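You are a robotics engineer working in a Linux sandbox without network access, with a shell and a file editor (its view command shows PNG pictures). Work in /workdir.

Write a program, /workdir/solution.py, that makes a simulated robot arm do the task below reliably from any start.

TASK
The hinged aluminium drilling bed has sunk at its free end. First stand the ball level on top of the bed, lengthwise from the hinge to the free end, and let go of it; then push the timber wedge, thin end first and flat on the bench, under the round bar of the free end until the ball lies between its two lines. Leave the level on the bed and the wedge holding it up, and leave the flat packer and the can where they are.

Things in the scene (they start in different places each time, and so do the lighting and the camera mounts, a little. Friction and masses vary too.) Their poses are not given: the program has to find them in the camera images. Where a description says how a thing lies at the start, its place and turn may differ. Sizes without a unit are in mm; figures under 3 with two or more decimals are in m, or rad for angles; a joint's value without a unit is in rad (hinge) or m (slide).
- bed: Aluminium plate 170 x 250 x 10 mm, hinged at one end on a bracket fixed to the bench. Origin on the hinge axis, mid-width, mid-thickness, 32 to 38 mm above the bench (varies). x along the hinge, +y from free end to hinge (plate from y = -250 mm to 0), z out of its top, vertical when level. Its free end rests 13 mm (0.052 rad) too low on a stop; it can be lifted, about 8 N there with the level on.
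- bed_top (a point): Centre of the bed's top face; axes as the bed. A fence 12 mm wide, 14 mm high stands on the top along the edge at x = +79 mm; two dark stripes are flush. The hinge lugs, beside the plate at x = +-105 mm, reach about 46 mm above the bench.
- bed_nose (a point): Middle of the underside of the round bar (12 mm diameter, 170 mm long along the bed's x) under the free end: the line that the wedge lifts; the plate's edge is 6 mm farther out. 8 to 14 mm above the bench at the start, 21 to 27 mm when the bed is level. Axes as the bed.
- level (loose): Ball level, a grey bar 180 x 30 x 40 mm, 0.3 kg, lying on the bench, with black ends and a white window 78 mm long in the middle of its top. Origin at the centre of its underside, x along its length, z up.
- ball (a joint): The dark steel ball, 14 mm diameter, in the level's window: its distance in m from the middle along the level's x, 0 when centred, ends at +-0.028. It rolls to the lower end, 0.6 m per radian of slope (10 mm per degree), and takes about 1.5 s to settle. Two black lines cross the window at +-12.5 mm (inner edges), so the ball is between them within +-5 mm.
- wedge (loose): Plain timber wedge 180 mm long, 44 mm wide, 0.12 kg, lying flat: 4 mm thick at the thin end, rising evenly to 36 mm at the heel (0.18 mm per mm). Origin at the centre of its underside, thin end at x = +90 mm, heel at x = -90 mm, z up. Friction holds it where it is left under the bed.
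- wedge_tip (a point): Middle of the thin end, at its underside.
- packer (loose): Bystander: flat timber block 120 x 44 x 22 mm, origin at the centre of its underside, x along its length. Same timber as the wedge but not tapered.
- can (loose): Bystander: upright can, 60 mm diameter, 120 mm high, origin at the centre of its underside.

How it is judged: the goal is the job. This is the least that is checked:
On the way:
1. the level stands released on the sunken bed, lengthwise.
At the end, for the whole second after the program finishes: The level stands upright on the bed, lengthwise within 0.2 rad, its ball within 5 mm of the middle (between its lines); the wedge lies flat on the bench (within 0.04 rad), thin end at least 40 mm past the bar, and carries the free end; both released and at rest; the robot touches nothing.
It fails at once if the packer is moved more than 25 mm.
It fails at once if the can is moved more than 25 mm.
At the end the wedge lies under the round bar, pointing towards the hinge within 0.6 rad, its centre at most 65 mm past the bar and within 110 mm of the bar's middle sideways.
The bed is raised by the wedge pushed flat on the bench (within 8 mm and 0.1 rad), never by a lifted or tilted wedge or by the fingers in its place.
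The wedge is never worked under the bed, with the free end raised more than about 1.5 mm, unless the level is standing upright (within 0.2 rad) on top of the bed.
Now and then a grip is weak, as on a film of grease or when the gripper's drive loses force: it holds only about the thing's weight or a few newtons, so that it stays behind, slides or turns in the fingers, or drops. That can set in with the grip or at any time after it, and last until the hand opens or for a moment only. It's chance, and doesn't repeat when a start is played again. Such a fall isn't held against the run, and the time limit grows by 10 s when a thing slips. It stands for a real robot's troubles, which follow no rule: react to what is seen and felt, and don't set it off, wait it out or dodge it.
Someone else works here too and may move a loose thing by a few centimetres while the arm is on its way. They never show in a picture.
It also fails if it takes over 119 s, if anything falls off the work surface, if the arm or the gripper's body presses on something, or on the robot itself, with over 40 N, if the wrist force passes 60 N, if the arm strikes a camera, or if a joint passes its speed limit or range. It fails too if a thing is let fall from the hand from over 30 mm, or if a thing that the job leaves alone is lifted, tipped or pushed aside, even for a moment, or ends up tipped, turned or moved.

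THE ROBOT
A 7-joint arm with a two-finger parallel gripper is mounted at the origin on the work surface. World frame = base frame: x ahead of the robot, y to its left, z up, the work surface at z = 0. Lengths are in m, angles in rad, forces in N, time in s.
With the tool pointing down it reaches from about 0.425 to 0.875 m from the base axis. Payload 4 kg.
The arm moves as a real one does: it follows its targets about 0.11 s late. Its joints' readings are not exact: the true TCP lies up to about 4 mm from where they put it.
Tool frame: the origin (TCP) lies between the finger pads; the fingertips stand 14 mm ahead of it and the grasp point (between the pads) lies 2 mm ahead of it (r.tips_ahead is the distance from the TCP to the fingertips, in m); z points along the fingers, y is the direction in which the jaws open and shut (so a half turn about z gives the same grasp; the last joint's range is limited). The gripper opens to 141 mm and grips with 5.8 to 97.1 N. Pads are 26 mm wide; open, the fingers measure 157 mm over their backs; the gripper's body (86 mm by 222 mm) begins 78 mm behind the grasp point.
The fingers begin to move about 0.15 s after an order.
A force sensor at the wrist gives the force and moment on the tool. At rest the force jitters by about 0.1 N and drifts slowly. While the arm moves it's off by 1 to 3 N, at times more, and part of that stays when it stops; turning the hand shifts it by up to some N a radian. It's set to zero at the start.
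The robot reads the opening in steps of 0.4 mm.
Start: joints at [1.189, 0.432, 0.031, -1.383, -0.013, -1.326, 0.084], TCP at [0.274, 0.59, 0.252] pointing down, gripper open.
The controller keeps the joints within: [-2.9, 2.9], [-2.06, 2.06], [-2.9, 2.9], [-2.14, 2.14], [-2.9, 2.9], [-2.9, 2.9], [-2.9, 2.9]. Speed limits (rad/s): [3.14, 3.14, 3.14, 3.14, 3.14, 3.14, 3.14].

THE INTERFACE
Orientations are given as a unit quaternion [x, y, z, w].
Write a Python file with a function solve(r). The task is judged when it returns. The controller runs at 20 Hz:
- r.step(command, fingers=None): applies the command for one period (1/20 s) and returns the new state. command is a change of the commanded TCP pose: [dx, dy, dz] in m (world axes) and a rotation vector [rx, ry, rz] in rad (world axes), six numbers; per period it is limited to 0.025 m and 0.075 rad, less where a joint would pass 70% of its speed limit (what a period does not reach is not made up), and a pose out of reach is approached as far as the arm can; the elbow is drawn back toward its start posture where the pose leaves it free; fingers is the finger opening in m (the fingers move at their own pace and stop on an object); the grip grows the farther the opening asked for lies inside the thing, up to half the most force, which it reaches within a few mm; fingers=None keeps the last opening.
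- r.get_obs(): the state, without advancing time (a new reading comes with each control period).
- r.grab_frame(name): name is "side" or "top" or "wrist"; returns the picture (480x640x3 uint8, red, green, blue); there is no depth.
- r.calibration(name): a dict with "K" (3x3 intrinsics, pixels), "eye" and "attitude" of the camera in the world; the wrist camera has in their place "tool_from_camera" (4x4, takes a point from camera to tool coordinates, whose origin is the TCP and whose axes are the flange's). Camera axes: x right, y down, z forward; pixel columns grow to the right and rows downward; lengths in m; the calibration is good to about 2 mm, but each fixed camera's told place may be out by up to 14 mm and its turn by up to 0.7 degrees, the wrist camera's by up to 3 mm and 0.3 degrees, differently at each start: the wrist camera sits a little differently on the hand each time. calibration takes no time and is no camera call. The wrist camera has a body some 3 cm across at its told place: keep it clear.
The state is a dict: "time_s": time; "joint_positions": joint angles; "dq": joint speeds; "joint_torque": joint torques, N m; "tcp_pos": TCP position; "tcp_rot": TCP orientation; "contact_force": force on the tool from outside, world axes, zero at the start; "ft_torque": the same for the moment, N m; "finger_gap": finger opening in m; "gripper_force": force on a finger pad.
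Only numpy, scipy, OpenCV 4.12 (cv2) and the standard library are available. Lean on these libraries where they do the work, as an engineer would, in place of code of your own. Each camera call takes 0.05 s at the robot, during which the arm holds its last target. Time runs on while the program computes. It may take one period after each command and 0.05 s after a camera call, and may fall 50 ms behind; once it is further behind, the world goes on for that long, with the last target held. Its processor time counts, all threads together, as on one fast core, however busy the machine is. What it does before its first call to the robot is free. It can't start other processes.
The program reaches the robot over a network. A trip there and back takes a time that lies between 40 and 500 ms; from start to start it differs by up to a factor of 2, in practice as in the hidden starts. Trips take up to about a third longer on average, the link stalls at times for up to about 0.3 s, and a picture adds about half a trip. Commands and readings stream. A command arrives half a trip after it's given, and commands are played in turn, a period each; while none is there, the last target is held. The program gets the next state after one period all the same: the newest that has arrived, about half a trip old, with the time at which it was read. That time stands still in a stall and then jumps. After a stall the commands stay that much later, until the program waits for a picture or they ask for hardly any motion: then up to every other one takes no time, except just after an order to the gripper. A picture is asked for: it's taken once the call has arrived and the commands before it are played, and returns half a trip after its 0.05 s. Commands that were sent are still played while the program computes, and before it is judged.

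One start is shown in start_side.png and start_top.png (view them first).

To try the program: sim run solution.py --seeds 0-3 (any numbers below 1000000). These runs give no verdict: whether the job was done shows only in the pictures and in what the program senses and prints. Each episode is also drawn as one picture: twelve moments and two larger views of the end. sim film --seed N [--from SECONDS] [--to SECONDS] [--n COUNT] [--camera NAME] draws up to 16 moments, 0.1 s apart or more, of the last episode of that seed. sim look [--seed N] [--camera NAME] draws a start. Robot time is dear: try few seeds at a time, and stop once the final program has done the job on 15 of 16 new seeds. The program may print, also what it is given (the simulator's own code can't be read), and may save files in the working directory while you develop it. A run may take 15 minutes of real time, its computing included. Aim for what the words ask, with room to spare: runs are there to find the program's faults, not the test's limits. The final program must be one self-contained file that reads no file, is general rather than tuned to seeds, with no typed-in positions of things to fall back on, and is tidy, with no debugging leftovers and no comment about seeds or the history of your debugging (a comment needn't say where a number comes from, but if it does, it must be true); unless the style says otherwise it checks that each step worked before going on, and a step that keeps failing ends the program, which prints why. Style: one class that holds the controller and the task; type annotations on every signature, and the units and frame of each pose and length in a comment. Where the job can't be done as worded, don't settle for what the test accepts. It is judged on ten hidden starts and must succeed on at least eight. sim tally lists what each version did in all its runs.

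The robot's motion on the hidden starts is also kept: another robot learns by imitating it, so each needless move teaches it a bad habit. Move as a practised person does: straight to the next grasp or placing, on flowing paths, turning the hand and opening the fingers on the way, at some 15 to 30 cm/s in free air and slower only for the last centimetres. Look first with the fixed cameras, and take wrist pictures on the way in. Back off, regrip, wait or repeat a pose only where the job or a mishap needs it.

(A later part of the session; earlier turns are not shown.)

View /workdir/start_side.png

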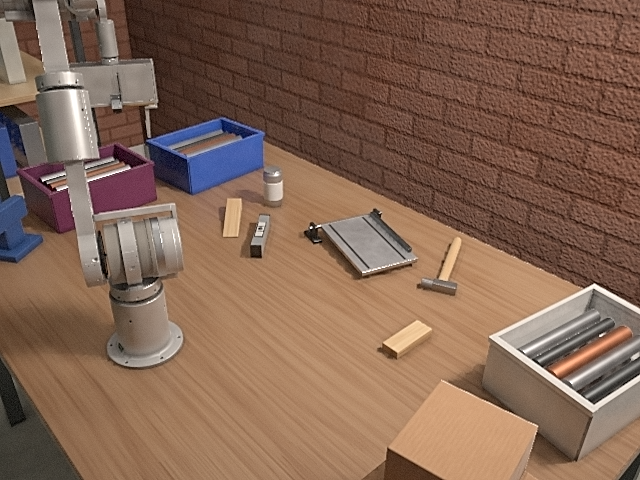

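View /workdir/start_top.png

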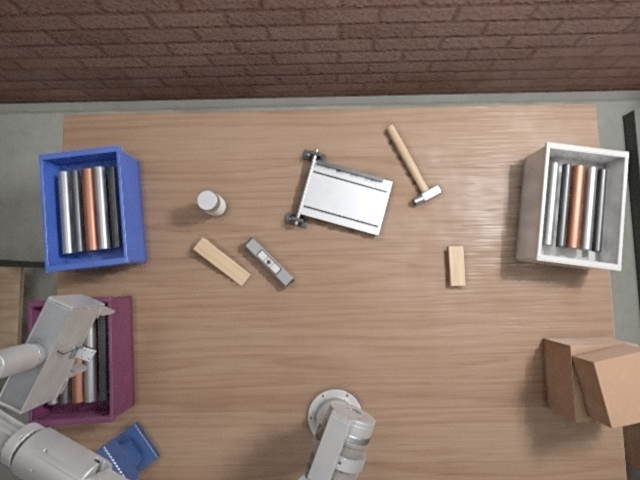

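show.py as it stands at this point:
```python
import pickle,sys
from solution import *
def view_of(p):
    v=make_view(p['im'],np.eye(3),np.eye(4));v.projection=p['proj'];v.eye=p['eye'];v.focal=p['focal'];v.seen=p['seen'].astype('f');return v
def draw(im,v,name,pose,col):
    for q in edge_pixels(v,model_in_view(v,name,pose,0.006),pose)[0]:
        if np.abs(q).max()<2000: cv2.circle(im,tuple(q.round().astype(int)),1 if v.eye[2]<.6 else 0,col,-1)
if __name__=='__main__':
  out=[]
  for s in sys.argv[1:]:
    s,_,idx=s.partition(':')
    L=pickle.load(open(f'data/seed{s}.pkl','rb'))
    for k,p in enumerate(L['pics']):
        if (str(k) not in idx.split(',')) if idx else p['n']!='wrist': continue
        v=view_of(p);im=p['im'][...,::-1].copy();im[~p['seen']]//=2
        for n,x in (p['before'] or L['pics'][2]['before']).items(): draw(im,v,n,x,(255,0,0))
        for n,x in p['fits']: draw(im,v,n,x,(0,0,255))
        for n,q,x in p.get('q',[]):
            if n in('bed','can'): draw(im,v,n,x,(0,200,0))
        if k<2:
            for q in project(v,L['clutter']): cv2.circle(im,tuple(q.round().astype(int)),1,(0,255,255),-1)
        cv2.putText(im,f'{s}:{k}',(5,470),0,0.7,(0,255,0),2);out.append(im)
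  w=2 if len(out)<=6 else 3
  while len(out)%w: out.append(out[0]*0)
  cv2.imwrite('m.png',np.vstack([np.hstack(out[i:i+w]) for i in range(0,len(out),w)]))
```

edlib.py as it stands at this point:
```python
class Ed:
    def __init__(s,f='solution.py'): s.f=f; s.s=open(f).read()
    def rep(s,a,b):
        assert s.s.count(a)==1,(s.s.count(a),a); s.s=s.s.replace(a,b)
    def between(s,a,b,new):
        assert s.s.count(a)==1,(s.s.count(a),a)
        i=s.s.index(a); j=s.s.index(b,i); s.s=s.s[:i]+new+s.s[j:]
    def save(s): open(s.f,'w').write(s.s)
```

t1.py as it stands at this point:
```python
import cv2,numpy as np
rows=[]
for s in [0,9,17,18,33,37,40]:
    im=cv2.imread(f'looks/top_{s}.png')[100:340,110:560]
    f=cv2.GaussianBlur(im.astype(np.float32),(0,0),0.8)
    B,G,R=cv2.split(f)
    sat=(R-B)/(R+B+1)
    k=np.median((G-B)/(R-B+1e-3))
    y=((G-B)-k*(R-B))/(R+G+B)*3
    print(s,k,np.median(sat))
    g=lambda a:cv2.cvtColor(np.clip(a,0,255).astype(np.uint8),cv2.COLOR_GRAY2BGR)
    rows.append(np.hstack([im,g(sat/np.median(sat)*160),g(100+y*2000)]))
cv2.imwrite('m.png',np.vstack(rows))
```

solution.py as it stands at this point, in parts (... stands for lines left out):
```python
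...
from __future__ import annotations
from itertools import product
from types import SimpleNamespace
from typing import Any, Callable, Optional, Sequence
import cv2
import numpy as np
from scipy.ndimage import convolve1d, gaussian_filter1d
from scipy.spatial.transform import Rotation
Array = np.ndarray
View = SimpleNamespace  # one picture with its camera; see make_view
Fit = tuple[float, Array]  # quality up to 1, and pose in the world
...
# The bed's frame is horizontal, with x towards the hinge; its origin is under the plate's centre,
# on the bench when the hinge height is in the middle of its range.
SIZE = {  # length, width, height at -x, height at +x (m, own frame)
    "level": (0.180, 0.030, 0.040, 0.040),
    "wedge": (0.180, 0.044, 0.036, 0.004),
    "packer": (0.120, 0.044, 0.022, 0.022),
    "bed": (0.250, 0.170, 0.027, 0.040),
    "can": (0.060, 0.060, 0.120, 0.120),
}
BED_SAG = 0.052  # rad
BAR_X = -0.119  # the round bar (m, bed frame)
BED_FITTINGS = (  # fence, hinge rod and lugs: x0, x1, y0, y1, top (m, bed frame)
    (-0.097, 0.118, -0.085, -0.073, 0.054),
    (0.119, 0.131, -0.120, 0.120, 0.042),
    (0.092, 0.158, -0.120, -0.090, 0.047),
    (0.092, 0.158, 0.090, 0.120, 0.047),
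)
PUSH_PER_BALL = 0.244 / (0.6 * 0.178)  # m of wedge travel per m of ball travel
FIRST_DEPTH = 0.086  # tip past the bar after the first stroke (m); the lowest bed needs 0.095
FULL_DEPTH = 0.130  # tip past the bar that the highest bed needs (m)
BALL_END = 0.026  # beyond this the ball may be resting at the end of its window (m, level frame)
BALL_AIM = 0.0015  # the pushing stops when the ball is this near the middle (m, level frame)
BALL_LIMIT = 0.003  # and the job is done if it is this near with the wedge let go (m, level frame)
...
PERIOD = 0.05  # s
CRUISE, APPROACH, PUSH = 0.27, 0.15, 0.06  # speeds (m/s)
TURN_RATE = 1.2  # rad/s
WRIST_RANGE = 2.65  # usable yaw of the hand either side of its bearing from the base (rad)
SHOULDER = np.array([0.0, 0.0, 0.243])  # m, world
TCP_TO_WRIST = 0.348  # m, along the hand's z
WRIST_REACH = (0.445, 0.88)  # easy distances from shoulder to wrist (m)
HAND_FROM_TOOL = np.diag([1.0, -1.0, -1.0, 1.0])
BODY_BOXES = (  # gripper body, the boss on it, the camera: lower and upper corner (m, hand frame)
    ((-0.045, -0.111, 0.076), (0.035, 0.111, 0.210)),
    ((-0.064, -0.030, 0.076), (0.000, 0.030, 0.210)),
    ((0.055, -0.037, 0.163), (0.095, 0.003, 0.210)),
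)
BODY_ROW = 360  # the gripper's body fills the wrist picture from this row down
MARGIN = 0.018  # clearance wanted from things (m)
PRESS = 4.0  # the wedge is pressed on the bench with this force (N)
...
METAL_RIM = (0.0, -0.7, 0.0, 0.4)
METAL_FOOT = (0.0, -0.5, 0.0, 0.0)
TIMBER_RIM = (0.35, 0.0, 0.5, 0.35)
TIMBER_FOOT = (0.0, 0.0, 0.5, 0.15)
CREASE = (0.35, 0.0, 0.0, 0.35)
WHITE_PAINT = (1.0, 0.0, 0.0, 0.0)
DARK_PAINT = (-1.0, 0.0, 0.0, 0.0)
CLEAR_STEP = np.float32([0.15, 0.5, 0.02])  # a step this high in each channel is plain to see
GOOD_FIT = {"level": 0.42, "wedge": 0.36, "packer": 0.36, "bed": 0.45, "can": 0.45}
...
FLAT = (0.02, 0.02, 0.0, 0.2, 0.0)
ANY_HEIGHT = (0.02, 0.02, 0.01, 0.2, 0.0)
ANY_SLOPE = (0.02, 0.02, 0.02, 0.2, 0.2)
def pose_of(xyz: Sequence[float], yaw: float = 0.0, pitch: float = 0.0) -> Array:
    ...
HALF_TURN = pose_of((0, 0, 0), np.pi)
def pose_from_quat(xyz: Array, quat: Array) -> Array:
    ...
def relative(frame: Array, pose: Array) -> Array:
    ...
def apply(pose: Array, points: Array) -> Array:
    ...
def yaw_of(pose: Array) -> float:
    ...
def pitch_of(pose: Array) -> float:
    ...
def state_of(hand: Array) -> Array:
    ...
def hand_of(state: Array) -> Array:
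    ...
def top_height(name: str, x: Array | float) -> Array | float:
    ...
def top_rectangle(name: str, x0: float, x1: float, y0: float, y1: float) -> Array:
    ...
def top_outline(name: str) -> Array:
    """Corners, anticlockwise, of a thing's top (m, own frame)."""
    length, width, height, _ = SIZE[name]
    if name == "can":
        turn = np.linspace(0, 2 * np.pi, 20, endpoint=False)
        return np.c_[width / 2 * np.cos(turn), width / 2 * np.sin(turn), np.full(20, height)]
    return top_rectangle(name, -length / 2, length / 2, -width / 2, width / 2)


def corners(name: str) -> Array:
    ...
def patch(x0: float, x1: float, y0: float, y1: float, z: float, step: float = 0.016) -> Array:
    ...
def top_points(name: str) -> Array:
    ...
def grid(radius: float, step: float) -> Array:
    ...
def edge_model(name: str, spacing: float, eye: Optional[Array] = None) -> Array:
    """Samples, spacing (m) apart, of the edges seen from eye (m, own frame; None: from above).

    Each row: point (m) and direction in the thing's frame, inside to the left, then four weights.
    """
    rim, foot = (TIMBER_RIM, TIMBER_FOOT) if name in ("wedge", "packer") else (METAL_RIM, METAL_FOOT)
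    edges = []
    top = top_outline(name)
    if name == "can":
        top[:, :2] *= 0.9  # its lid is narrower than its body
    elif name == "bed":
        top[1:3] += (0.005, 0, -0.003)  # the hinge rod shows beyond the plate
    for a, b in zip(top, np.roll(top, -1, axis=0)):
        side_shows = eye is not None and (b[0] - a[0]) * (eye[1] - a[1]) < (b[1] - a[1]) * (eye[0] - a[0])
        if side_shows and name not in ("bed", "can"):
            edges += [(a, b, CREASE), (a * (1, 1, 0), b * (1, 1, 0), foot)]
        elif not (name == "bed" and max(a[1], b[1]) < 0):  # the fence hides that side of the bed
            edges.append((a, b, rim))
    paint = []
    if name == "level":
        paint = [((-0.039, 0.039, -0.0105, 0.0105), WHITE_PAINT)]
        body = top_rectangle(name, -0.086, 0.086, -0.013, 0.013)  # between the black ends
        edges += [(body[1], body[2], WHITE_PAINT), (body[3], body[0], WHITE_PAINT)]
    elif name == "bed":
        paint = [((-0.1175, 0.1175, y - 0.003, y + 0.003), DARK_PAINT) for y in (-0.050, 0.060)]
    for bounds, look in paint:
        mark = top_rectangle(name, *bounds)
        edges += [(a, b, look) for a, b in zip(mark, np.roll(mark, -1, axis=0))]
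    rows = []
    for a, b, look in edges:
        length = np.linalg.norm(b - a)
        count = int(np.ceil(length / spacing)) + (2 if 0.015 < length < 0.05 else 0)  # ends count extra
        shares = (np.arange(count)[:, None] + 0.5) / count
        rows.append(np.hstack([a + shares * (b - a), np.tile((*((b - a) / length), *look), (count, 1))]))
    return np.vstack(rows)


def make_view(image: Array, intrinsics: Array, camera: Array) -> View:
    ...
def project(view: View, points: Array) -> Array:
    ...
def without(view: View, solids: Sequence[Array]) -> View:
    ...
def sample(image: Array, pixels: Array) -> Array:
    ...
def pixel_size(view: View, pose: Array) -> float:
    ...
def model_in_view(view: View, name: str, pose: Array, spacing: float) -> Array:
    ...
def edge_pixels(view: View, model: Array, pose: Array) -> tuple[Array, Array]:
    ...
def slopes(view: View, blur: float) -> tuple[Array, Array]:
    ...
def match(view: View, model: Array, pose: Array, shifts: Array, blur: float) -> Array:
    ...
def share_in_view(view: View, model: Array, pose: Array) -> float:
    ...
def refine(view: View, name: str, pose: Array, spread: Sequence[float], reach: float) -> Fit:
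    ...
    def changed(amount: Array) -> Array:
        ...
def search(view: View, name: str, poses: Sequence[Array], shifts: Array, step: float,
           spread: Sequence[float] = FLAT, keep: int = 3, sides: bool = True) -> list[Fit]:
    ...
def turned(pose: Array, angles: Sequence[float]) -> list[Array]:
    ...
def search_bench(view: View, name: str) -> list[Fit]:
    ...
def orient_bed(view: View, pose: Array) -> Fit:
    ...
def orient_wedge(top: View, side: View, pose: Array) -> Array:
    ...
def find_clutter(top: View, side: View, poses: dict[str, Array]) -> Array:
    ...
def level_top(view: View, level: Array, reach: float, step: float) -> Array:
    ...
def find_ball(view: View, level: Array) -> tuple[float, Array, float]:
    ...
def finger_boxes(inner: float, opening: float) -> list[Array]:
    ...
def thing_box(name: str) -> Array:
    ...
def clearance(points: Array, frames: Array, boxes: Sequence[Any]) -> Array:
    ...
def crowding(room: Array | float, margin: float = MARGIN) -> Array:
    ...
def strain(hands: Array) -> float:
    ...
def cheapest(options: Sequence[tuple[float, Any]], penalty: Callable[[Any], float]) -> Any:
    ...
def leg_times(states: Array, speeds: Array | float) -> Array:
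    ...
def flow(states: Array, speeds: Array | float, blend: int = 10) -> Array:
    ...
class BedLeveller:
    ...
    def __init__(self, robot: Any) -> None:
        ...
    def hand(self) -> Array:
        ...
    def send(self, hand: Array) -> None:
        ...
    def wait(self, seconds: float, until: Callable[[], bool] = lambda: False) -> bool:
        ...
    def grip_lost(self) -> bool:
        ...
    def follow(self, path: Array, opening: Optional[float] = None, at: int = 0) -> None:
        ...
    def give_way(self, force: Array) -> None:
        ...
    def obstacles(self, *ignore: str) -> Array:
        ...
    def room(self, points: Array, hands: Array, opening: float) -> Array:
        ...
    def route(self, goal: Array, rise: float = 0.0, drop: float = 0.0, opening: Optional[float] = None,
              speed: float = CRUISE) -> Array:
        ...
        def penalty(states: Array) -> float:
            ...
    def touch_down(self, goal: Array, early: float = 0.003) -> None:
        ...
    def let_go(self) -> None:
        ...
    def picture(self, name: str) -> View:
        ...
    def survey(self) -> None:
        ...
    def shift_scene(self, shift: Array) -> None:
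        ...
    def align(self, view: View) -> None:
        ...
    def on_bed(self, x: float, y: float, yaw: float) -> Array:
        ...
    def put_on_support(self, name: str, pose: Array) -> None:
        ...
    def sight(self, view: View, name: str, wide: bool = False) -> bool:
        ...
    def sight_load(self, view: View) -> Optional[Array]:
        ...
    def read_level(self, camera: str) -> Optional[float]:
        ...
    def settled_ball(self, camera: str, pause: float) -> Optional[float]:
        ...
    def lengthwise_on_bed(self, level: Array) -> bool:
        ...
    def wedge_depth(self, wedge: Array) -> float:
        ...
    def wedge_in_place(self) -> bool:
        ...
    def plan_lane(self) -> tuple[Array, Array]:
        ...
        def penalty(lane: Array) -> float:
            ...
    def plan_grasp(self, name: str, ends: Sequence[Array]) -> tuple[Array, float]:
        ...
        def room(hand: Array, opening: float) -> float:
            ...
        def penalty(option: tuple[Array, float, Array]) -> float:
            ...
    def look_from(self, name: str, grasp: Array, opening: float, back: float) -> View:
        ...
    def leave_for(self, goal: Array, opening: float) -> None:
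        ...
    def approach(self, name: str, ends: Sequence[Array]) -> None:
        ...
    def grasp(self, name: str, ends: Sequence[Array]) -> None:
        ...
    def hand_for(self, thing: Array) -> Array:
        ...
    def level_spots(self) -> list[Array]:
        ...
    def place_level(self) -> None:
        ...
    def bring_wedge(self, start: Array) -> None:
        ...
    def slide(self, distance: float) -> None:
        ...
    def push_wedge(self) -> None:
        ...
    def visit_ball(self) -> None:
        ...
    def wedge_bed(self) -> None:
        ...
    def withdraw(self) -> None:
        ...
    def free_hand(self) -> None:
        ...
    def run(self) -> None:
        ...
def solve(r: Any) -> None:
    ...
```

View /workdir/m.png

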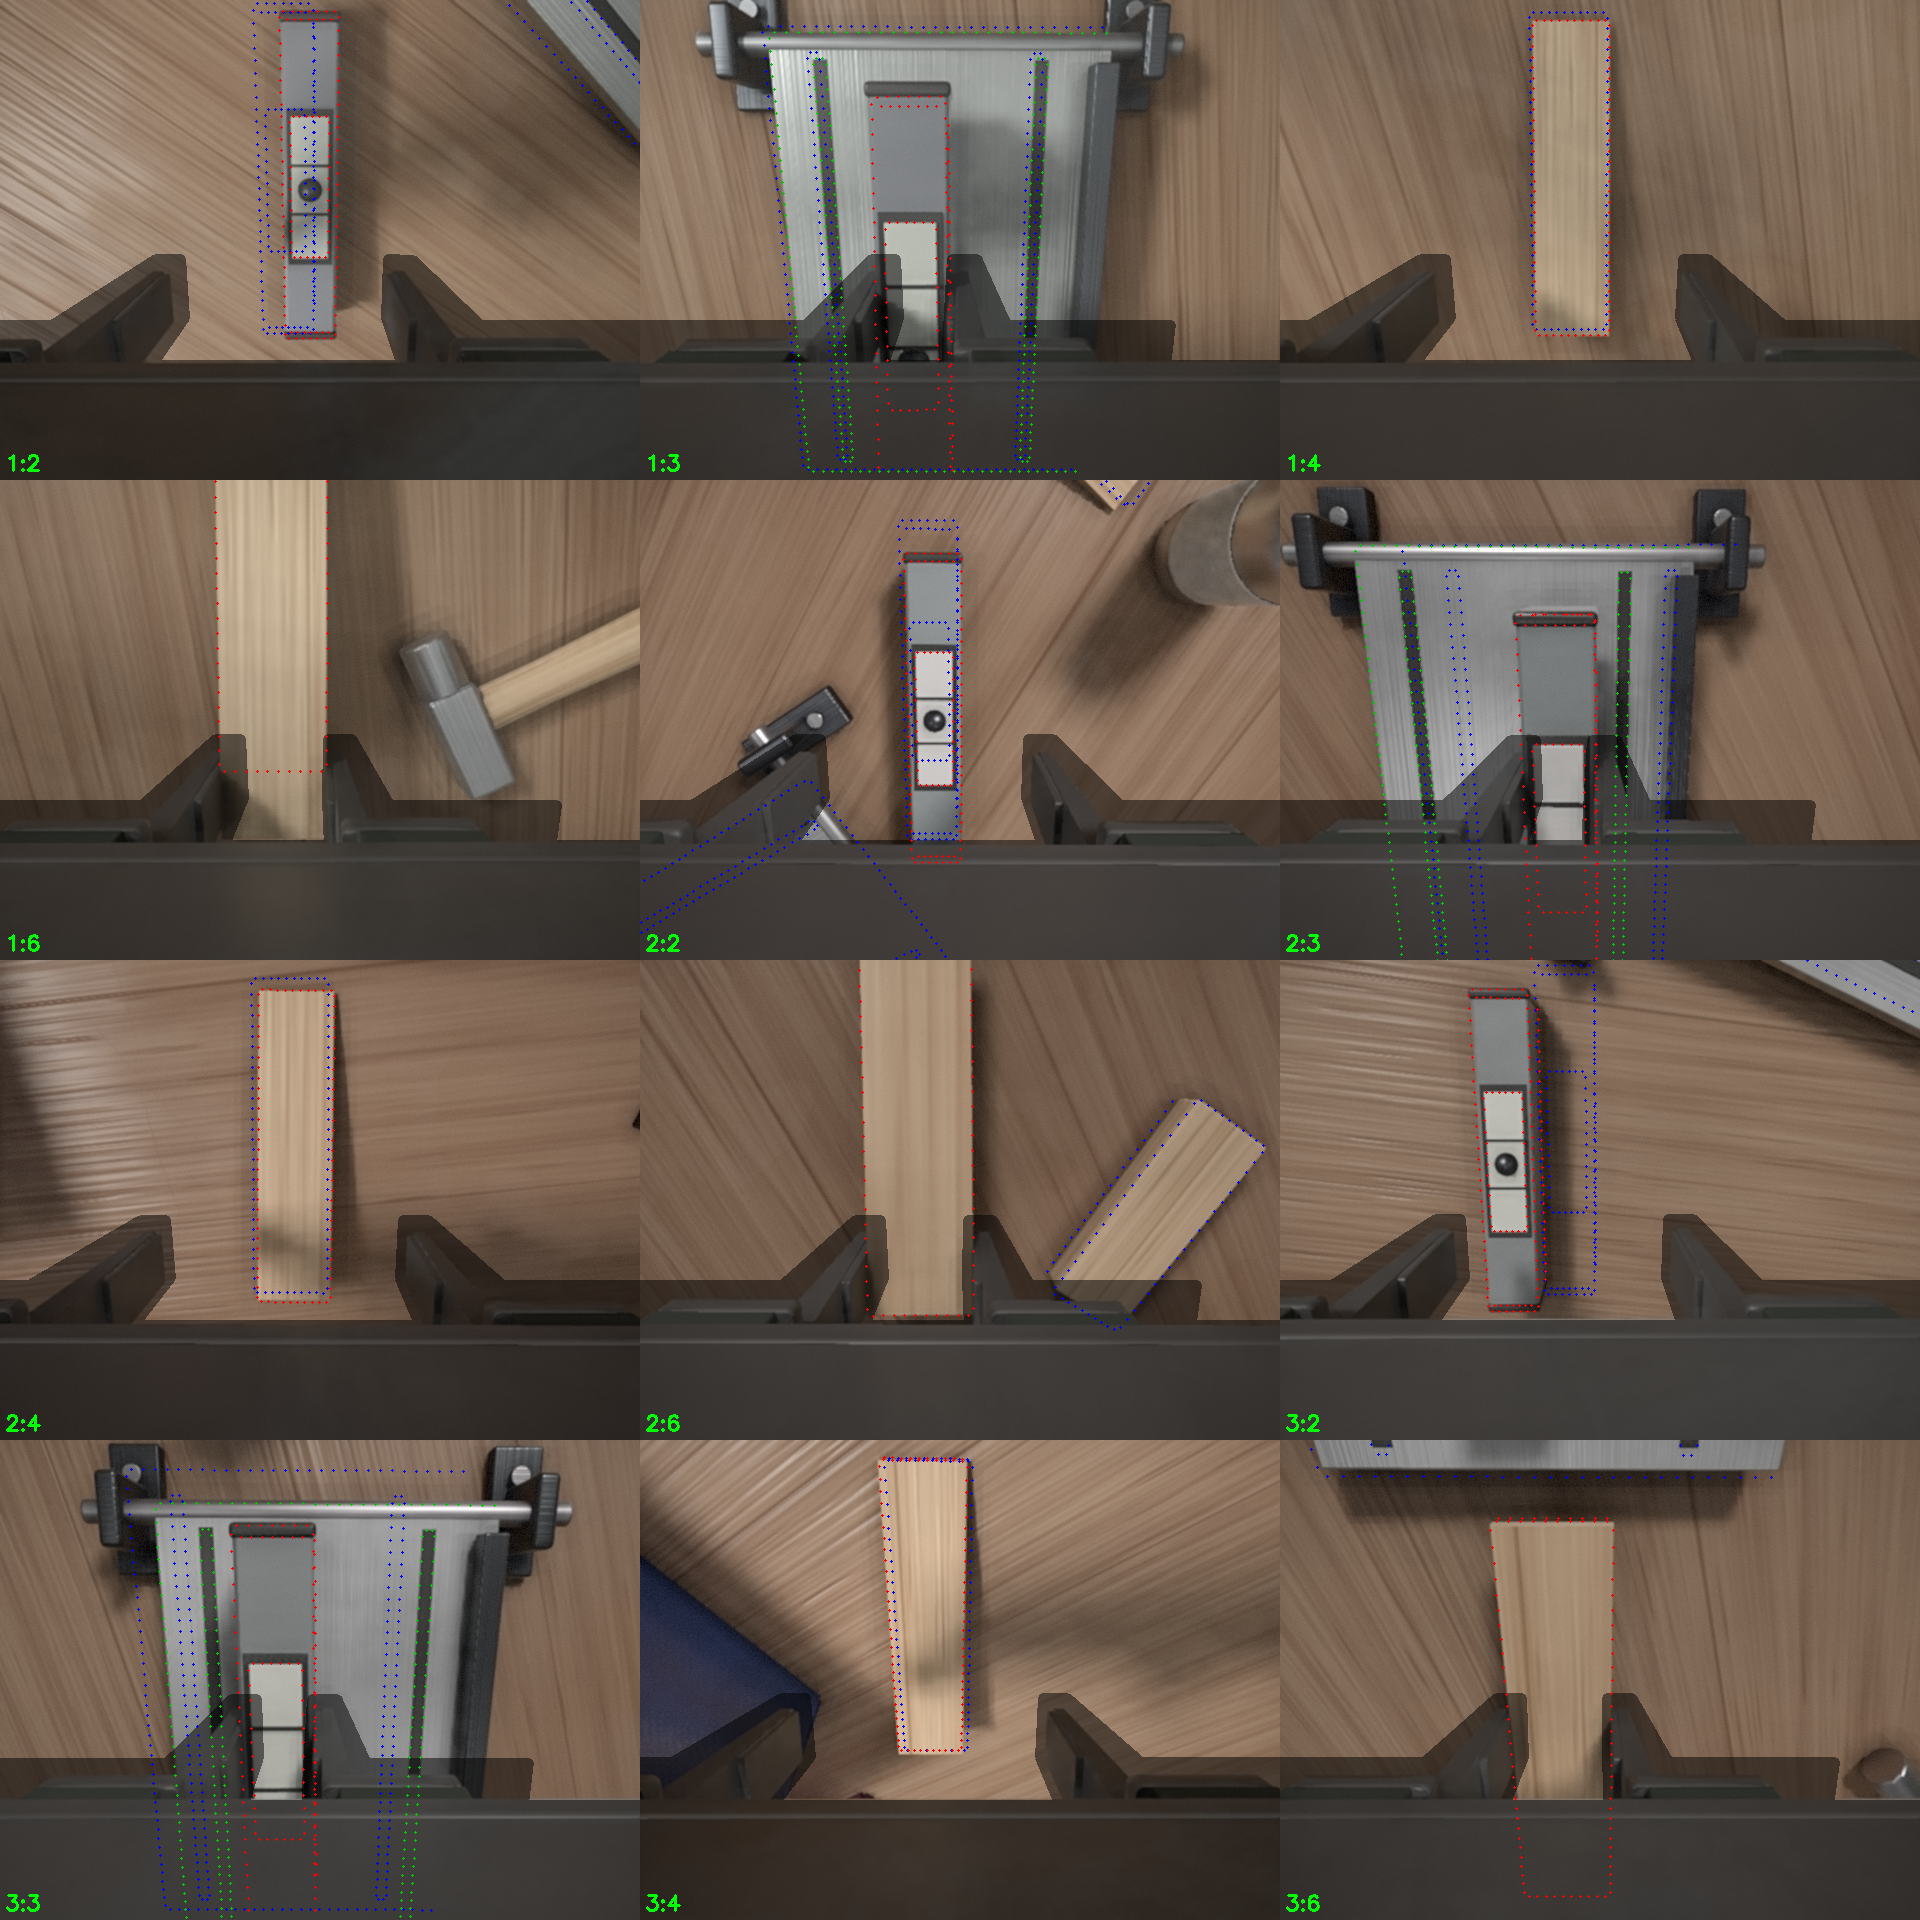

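```bash
cd /workdir; python3 - <<'E'
import pickle,numpy as np
from solution import *
from show import view_of
np.set_printoptions(precision=1,suppress=True,linewidth=200)
L=pickle.load(open('data/seed0.pkl','rb'))
for i,l in enumerate(L['steps']):
    if (22.5<l['time_s']<30) and i%2==0:
        h=pose_from_quat(l['tcp_pos'],l['tcp_rot'])@HAND_FROM_TOOL;e=relative(hand_of(l['cmd']),h)
        print(f"{l['time_s']:.2f}",l['phase'],l['cmd'][:3]*1000,l['tcp_pos']*1000,e[:3,3]*1000,Rotation.from_matrix(e[:3,:3]).as_rotvec()*1000,l['contact_force']@h[:3,:3])
def crop(s,k,c):
    L=pickle.load(open(f'data/seed{s}.pkl','rb'));p=L['pics'][k];v=view_of(p)
    u=project(v,(L['poses']['level'][:3,3]+(0,0,.04) if c is None else np.array(c))[None])[0].round().astype(int)
    return cv2.resize(p['im'][u[1]-40:u[1]+40,u[0]-40:u[0]+40,::-1],None,fx=5,fy=5,interpolation=cv2.INTER_CUBIC)
cv2.imwrite('m.png',np.vstack([np.hstack([crop(3,k,None) for k in (7,9,16,19)]),np.hstack([crop(2,9,None),crop(2,11,None),crop(1,11,None),crop(0,9,None)]),np.hstack([crop(s,0,(0,0,0)) for s in range(4)])]))
E
```

View /workdir/m.png

```text
22.52 touch_down [ 561.6 -345.2   19.9] [ 562.2 -346.8   22.6] [-1.4 -0.9  2.7] [-3.3  1.2 -3. ] [0.3 1.4 1.8]
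22.61 touch_down [ 561.6 -345.2   22.1] [ 562.3 -346.8   22.4] [-1.4 -0.9  0.3] [-3.3  1.4 -2.4] [0.4 3.  6.5]
22.71 slide [ 562.1 -343.    22.2] [ 562.5 -346.9   22.4] [-3.8 -1.2  0.2] [-4.   1.8  0.1] [0.6 2.6 7.4]
22.83 slide [ 563.2 -337.8   22.2] [ 562.6 -346.9   22.4] [-9.  -1.3  0.1] [-4.1  1.8  0.8] [1. 3. 9.]
22.93 slide [ 564.5 -332.    22.3] [ 562.7 -347.    22.3] [-15.1  -1.4  -0. ] [-4.6  2.1  2.4] [ 1.   3.4 10.4]
23.03 slide [ 565.8 -326.1   22.4] [ 562.8 -347.    22.3] [-21.1  -1.5  -0.1] [-4.5  2.2  3.2] [ 0.8  3.6 10.8]
23.12 slide [ 567.1 -320.3   22.5] [ 562.8 -347.1   22.3] [-27.1  -1.5  -0.2] [-4.5  2.5  3.4] [ 0.4  3.  11.5]
23.23 slide [ 568.3 -314.4   22.6] [ 562.8 -347.    22.3] [-33.   -1.4  -0.4] [-4.8  6.   3.1] [-3.1  2.5 12.9]
23.31 slide [ 569.6 -308.5   22.7] [ 562.8 -346.5   22.2] [-38.6  -1.3  -0.6] [-5.8 11.3  2.7] [-4.3  1.5  9.7]
23.43 slide [ 570.9 -302.7   22.8] [ 563.4 -340.9   22.2] [-38.9  -0.7  -0.7] [-5.4 12.3 -4.5] [-3.8  1.4 11.2]
23.54 slide [ 572.2 -296.8   22.9] [ 565.  -334.2   22.2] [-38.1  -0.8  -0.8] [-5.5 11.7 -4.6] [-3.3  0.9 10.1]
23.59 slide [ 573.4 -290.9   23. ] [ 565.7 -331.2   22.2] [-41.   -0.9  -0.9] [-5.5 11.6 -4.6] [-3.4  0.3 10.4]
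23.73 slide [ 574.7 -285.1   23.1] [ 567.6 -322.6   22.2] [-38.2  -0.9  -1. ] [-5.4 10.9 -4.8] [-3.9  1.3 10. ]
23.81 slide [ 576.  -279.2   23.2] [ 568.6 -318.    22.2] [-39.5  -1.   -1.1] [-5.4 10.6 -4.8] [-3.3  0.5  9.4]
23.92 slide [ 577.3 -273.4   23.3] [ 570.2 -311.4   22.2] [-38.7  -1.1  -1.2] [-5.4 10.3 -4.6] [-4.1  0.8  8.9]
23.99 slide [ 578.5 -267.5   23.4] [ 571.3 -306.8   22.2] [-39.9  -1.2  -1.3] [-5.4 10.  -4.2] [-3.8  1.5  9.3]
24.06 slide [ 579.8 -261.6   23.4] [ 572.4 -302.6   22.2] [-41.6  -1.3  -1.3] [-5.4  9.7 -3.8] [-3.3  1.7  8.5]
24.06 slide [ 581.1 -255.8   23.5] [ 572.4 -302.6   22.2] [-47.6  -1.3  -1.4] [-5.4  9.7 -3.8] [-3.3  1.7  8.5]
24.33 slide [ 582.4 -249.9   23.6] [ 573.1 -291.4   22.2] [-42.5   0.3  -1.4] [-3.1 15.7 -8.5] [-11.    2.6   6.9]
24.43 slide [ 583.6 -244.    23.6] [ 574.1 -286.6   22.2] [-43.6   0.3  -1.5] [-2.8 15.5 -5.1] [-9.8  2.5  6.8]
24.50 slide [ 584.9 -238.3   23.7] [ 574.5 -284.2   22.3] [-47.1   0.5  -1.5] [-2.7 15.7 -4.6] [-11.1   2.6   6.2]
24.64 slide [ 586.  -232.9   23.7] [ 576.  -276.8   22.2] [-44.9   0.6  -1.6] [-2.3 15.8 -2.4] [-10.1   3.    6.3]
24.73 slide [ 587.  -228.5   23.8] [ 577.  -271.9   22.3] [-44.6   0.7  -1.6] [-1.8 15.7 -2.6] [-10.7   3.9   6. ]
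24.83 slide [ 587.8 -224.7   23.8] [ 578.2 -265.4   22.3] [-41.9   0.9  -1.6] [-1.  15.6 -2.5] [-10.1   2.6   5.2]
24.93 slide [ 588.5 -221.7   23.9] [ 579.4 -259.4   22.3] [-38.8   1.   -1.7] [-0.3 15.4 -2.6] [-10.    2.8   5.4]
25.02 slide [ 589.  -219.6   23.9] [ 580.4 -253.9   22.3] [-35.4   1.1  -1.7] [ 0.4 15.3 -2.5] [-10.5   2.3   4.9]
25.11 slide [ 589.3 -218.1   23.9] [ 581.3 -249.2   22.3] [-32.1   1.3  -1.7] [ 1.1 15.  -3.8] [-9.8  2.5  4.9]
25.23 slide [ 589.5 -217.1   24. ] [ 582.2 -243.2   22.3] [-27.    1.6  -1.7] [ 2.4 14.9 -8.7] [-10.5   1.9   5.8]
25.33  [ 589.5 -217.1   24. ] [ 583.2 -239.3   22.3] [-23.    1.5  -1.7] [ 2.2 14.8 -9.1] [-9.5  2.9  5.3]
25.43  [ 589.5 -217.1   24. ] [ 584.  -236.1   22.3] [-19.8   1.4  -1.7] [ 2.1 14.7 -9. ] [-8.8  2.5  5.1]
25.52  [ 589.5 -217.1   24. ] [ 584.5 -234.1   22.3] [-17.7   1.3  -1.7] [ 2.1 14.6 -8.8] [-9.   2.   4.8]
25.63  [ 589.5 -217.1   24. ] [ 584.9 -232.2   22.3] [-15.8   1.3  -1.7] [ 2.1 14.7 -8.7] [-8.6  2.2  5. ]
25.73  [ 589.5 -217.1   24. ] [ 585.2 -231.2   22.3] [-14.7   1.2  -1.7] [ 2.1 14.6 -8.6] [-8.1  2.5  5.3]
25.78  [ 589.5 -217.1   24. ] [ 585.3 -231.1   22.3] [-14.5   1.2  -1.6] [ 2.  14.6 -8.6] [-8.   2.1  5.1]
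25.78  [ 589.5 -217.1   24. ] [ 585.3 -231.1   22.3] [-14.5   1.2  -1.6] [ 2.  14.6 -8.6] [-8.   2.1  5.1]
26.82 slide [ 589.7 -216.1   24. ] [ 585.3 -231.    22.4] [-15.4   1.2  -1.7] [ 2.  14.6 -8.6] [-8.4  2.1  5.1]
26.92 slide [ 589.9 -215.1   24. ] [ 585.3 -231.    22.3] [-16.4   1.3  -1.8] [ 2.1 14.6 -8.6] [-8.4  2.2  5.1]
26.92 slide [ 590.2 -214.2   24.1] [ 585.3 -231.    22.3] [-17.4   1.3  -1.8] [ 2.1 14.6 -8.6] [-8.4  2.2  5.1]
27.13 slide [ 590.4 -213.2   24.1] [ 585.6 -229.8   22.3] [-17.2   1.2  -1.8] [ 2.1 14.5 -8.6] [-8.1  1.8  4.7]
27.23  [ 590.4 -213.2   24.1] [ 585.7 -229.5   22.4] [-16.9   1.2  -1.8] [ 2.  14.6 -8.5] [-8.1  2.   4.7]
27.32  [ 590.4 -213.2   24.1] [ 585.7 -229.3   22.4] [-16.7   1.2  -1.8] [ 2.  14.6 -8.6] [-8.1  1.8  4.5]
27.43  [ 590.4 -213.2   24.1] [ 585.9 -228.4   22.3] [-15.8   1.2  -1.8] [ 2.  14.6 -8.6] [-8.2  2.1  4.7]
27.50  [ 590.4 -213.2   24.1] [ 586.  -227.7   22.3] [-15.    1.2  -1.8] [ 2.1 14.6 -8.4] [-7.9  2.   4.9]
27.62  [ 590.4 -213.2   24.1] [ 586.2 -227.    22.3] [-14.3   1.1  -1.8] [ 2.1 14.5 -8.3] [-8.   2.1  4.7]
27.70  [ 590.4 -213.2   24.1] [ 586.2 -227.    22.3] [-14.3   1.2  -1.8] [ 2.1 14.6 -8.4] [-8.2  2.1  4.5]
27.82  [ 590.4 -213.2   24.1] [ 586.3 -226.9   22.3] [-14.2   1.1  -1.8] [ 2.1 14.6 -8.2] [-8.1  2.1  4.6]
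28.90 let_go [ 588.3 -220.1   24.1] [ 586.3 -226.9   22.4] [-7.1  0.5 -1.8] [ 2.  14.6 -8.3] [-8.2  2.1  4.6]
29.01 let_go [ 586.2 -227.    24.1] [ 586.2 -226.9   22.3] [ 0.1 -0.  -1.8] [ 2.1 14.6 -8.3] [-8.   2.1  4.6]
29.08 let_go [ 586.2 -227.    24.1] [ 586.3 -226.9   22.3] [ 0.1 -0.  -1.8] [ 2.  14.6 -8.3] [-8.1  2.2  4.7]
29.18 let_go [ 586.2 -227.    24.1] [ 586.2 -227.    22.2] [-0.   0.  -1.9] [ 1.4  9.2 -8.1] [-2.8  2.7 12.5]
29.28 let_go [ 586.2 -227.    24.1] [ 586.5 -227.3   22.2] [-0.2 -0.3 -1.9] [ 0.   4.7 -2.2] [ 0.   2.1 12.4]
29.41 let_go [ 586.2 -227.    24.1] [ 586.6 -227.    21.2] [ 0.1 -0.4 -2.9] [-0.2  4.2  5.1] [-0.4  1.7 -1.6]
29.50  [ 586.2 -227.    24.7] [ 586.5 -226.7   21.4] [ 0.3 -0.2 -3.2] [0.3 3.6 5.7] [ 0.6  1.7 -0.3]
29.56  [ 586.2 -227.    28.1] [ 586.4 -226.6   21.7] [ 0.4 -0.1 -6.4] [0.5 3.1 5.4] [0.1 1.6 1.1]
29.71  [ 586.2 -227.    36.9] [ 586.2 -227.2   22. ] [ -0.2  -0.  -14.9] [-0.2  2.4  3.8] [ 0.1  1.2 -0.5]
29.79  [ 586.2 -226.9   50.9] [ 586.3 -227.7   23. ] [ -0.7  -0.2 -28. ] [-1.6  2.3  2.8] [ 0.6  1.5 -0.3]
29.86  [ 586.2 -226.9   67.3] [ 586.1 -228.    24.8] [ -1.   -0.1 -42.4] [-2.1  2.1  2.2] [ 0.5  1.3 -0.9]
29.99  [ 586.2 -226.9   81.3] [ 586.  -228.6   35.1] [ -1.6  -0.2 -46.2] [-2.2  1.8  0.9] [ 1.1  1.4 -1.8]
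```

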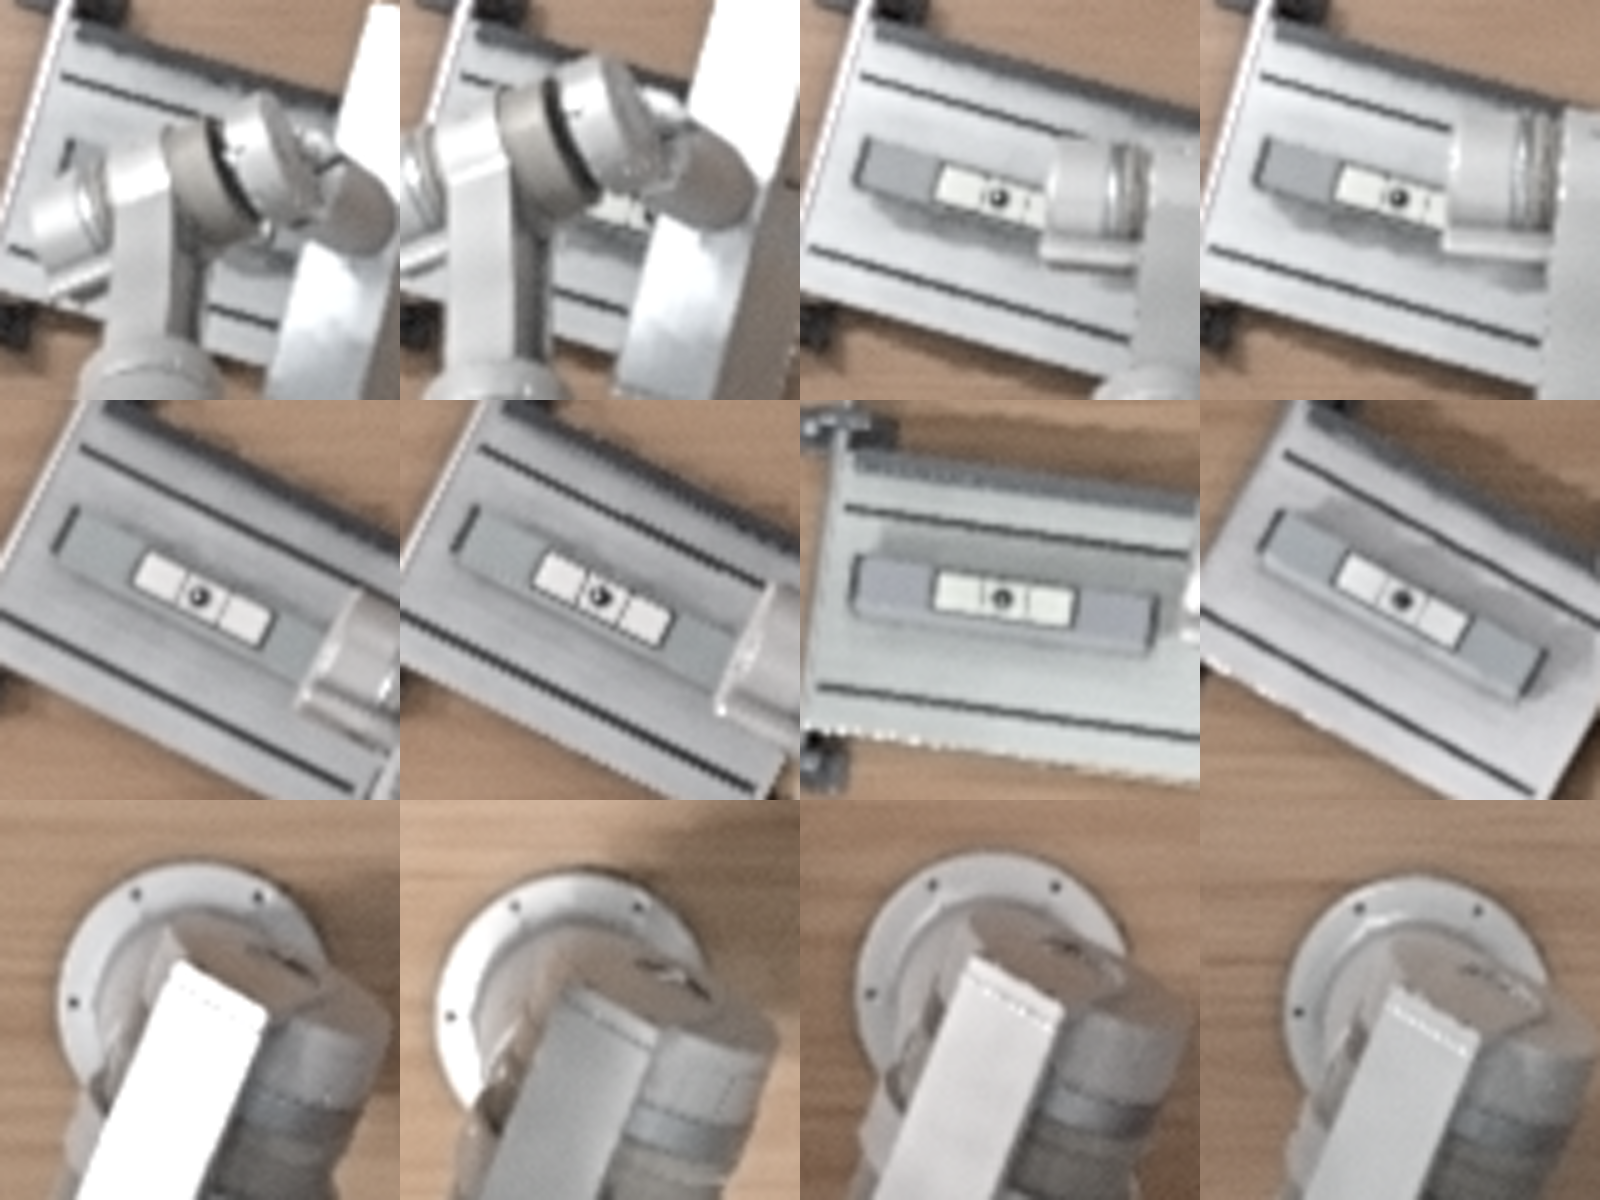

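```bash
cd /workdir; python3 - <<'E'
from edlib import *
e=Ed()
e.rep('''    "can": (0.060, 0.060, 0.120, 0.120),
''','''    "can": (0.060, 0.060, 0.120, 0.120),
    "flange": (0.174, 0.174, 0.012, 0.012),  # the robot's foot, a landmark at the world's origin
''')
e.rep('''    length, width, height, _ = SIZE[name]
    if name == "can":''','''    length, width, height, _ = SIZE[name]
    if name in ("can", "flange"):''')
e.rep('''        if side_shows and name not in ("bed", "can"):
            edges += [(a, b, CREASE), (a * (1, 1, 0), b * (1, 1, 0), foot)]
        elif not (name == "bed" and max(a[1], b[1]) < 0):  # the fence hides that side of the bed
            edges.append((a, b, rim))
''','''        if side_shows and name in ("level", "wedge", "packer"):
            edges += [(a, b, CREASE), (a * (1, 1, 0), b * (1, 1, 0), foot)]
        else:
            edges.append((a, b, rim))
    if name == "bed":
        edges = edges[1:]  # the fence hides that side
    elif name == "flange":
        edges = edges[-2:] + edges[:6]  # the shoulder hides the rest
''')
e.save()
E
python3 - <<'E'
import pickle,numpy as np
import solution
from solution import *
from show import view_of
np.set_printoptions(precision=1,suppress=True,linewidth=200)
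for s in range(4):
    L=pickle.load(open(f'data/seed{s}.pkl','rb'));v=view_of(L['pics'][0])
    true=L['pics'][5]['eye']-L['pics'][0]['eye']
    out=[]
    for d in(.166,.170,.174,.178):
        SIZE['flange']=(d,d,.012,.012)
        q,p=search(v,'flange',[np.eye(4)],grid(.036,.003),.003,(.02,.02,0,0,0))[0];out.append((round(q,2),(-p[:2,3]*1000-true[:2]*1000)))
    print(s,true*1000,out)
c=L['cal']['top'];SIZE['flange']=(.172,.172,.012,.012)
print([round(search(make_view(cv2.imread(f'looks/top_{s}.png')[...,::-1],c['K'],pose_from_quat(c['eye'],c['attitude'])),'flange',[np.eye(4)],grid(.08,.003),.003,(.02,.02,0,0,0))[0][0],2) for s in range(44)])
E
```

```text
0 [-5.2  2.3  0. ] [(0.83, array([ 3.4, -8. ])), (0.82, array([ 5.4, -6.5])), (0.81, array([ 7.5, -5.2])), (0.8, array([ 9.4, -4. ]))]
1 [  8.5 -14.6   0. ] [(0.8, array([-2. , -0.3])), (0.8, array([-0. ,  1.1])), (0.8, array([1.8, 2.5])), (0.78, array([3.8, 3.8]))]
2 [-10.1  -1.9   0. ] [(0.8, array([ 3.3, -2.6])), (0.8, array([ 5.1, -1.1])), (0.79, array([7.1, 0. ])), (0.77, array([8.9, 1.5]))]
3 [-2.1 10.2  0. ] [(0.82, array([3.5, 0.5])), (0.81, array([5.4, 1.9])), (0.79, array([7. , 3.4])), (0.78, array([8.6, 5.1]))]
[0.83, 0.8, 0.8, 0.81, 0.75, 0.83, 0.73, 0.83, 0.78, 0.8, 0.77, 0.76, 0.8, 0.8, 0.81, 0.8, 0.81, 0.77, 0.76, 0.82, 0.73, 0.78, 0.83, 0.82, 0.8, 0.79, 0.81, 0.82, 0.81, 0.82, 0.82, 0.77, 0.81, 0.8, 0.8, 0.7, 0.81, 0.8, 0.81, 0.82, 0.8, 0.82, 0.81, 0.79]
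```

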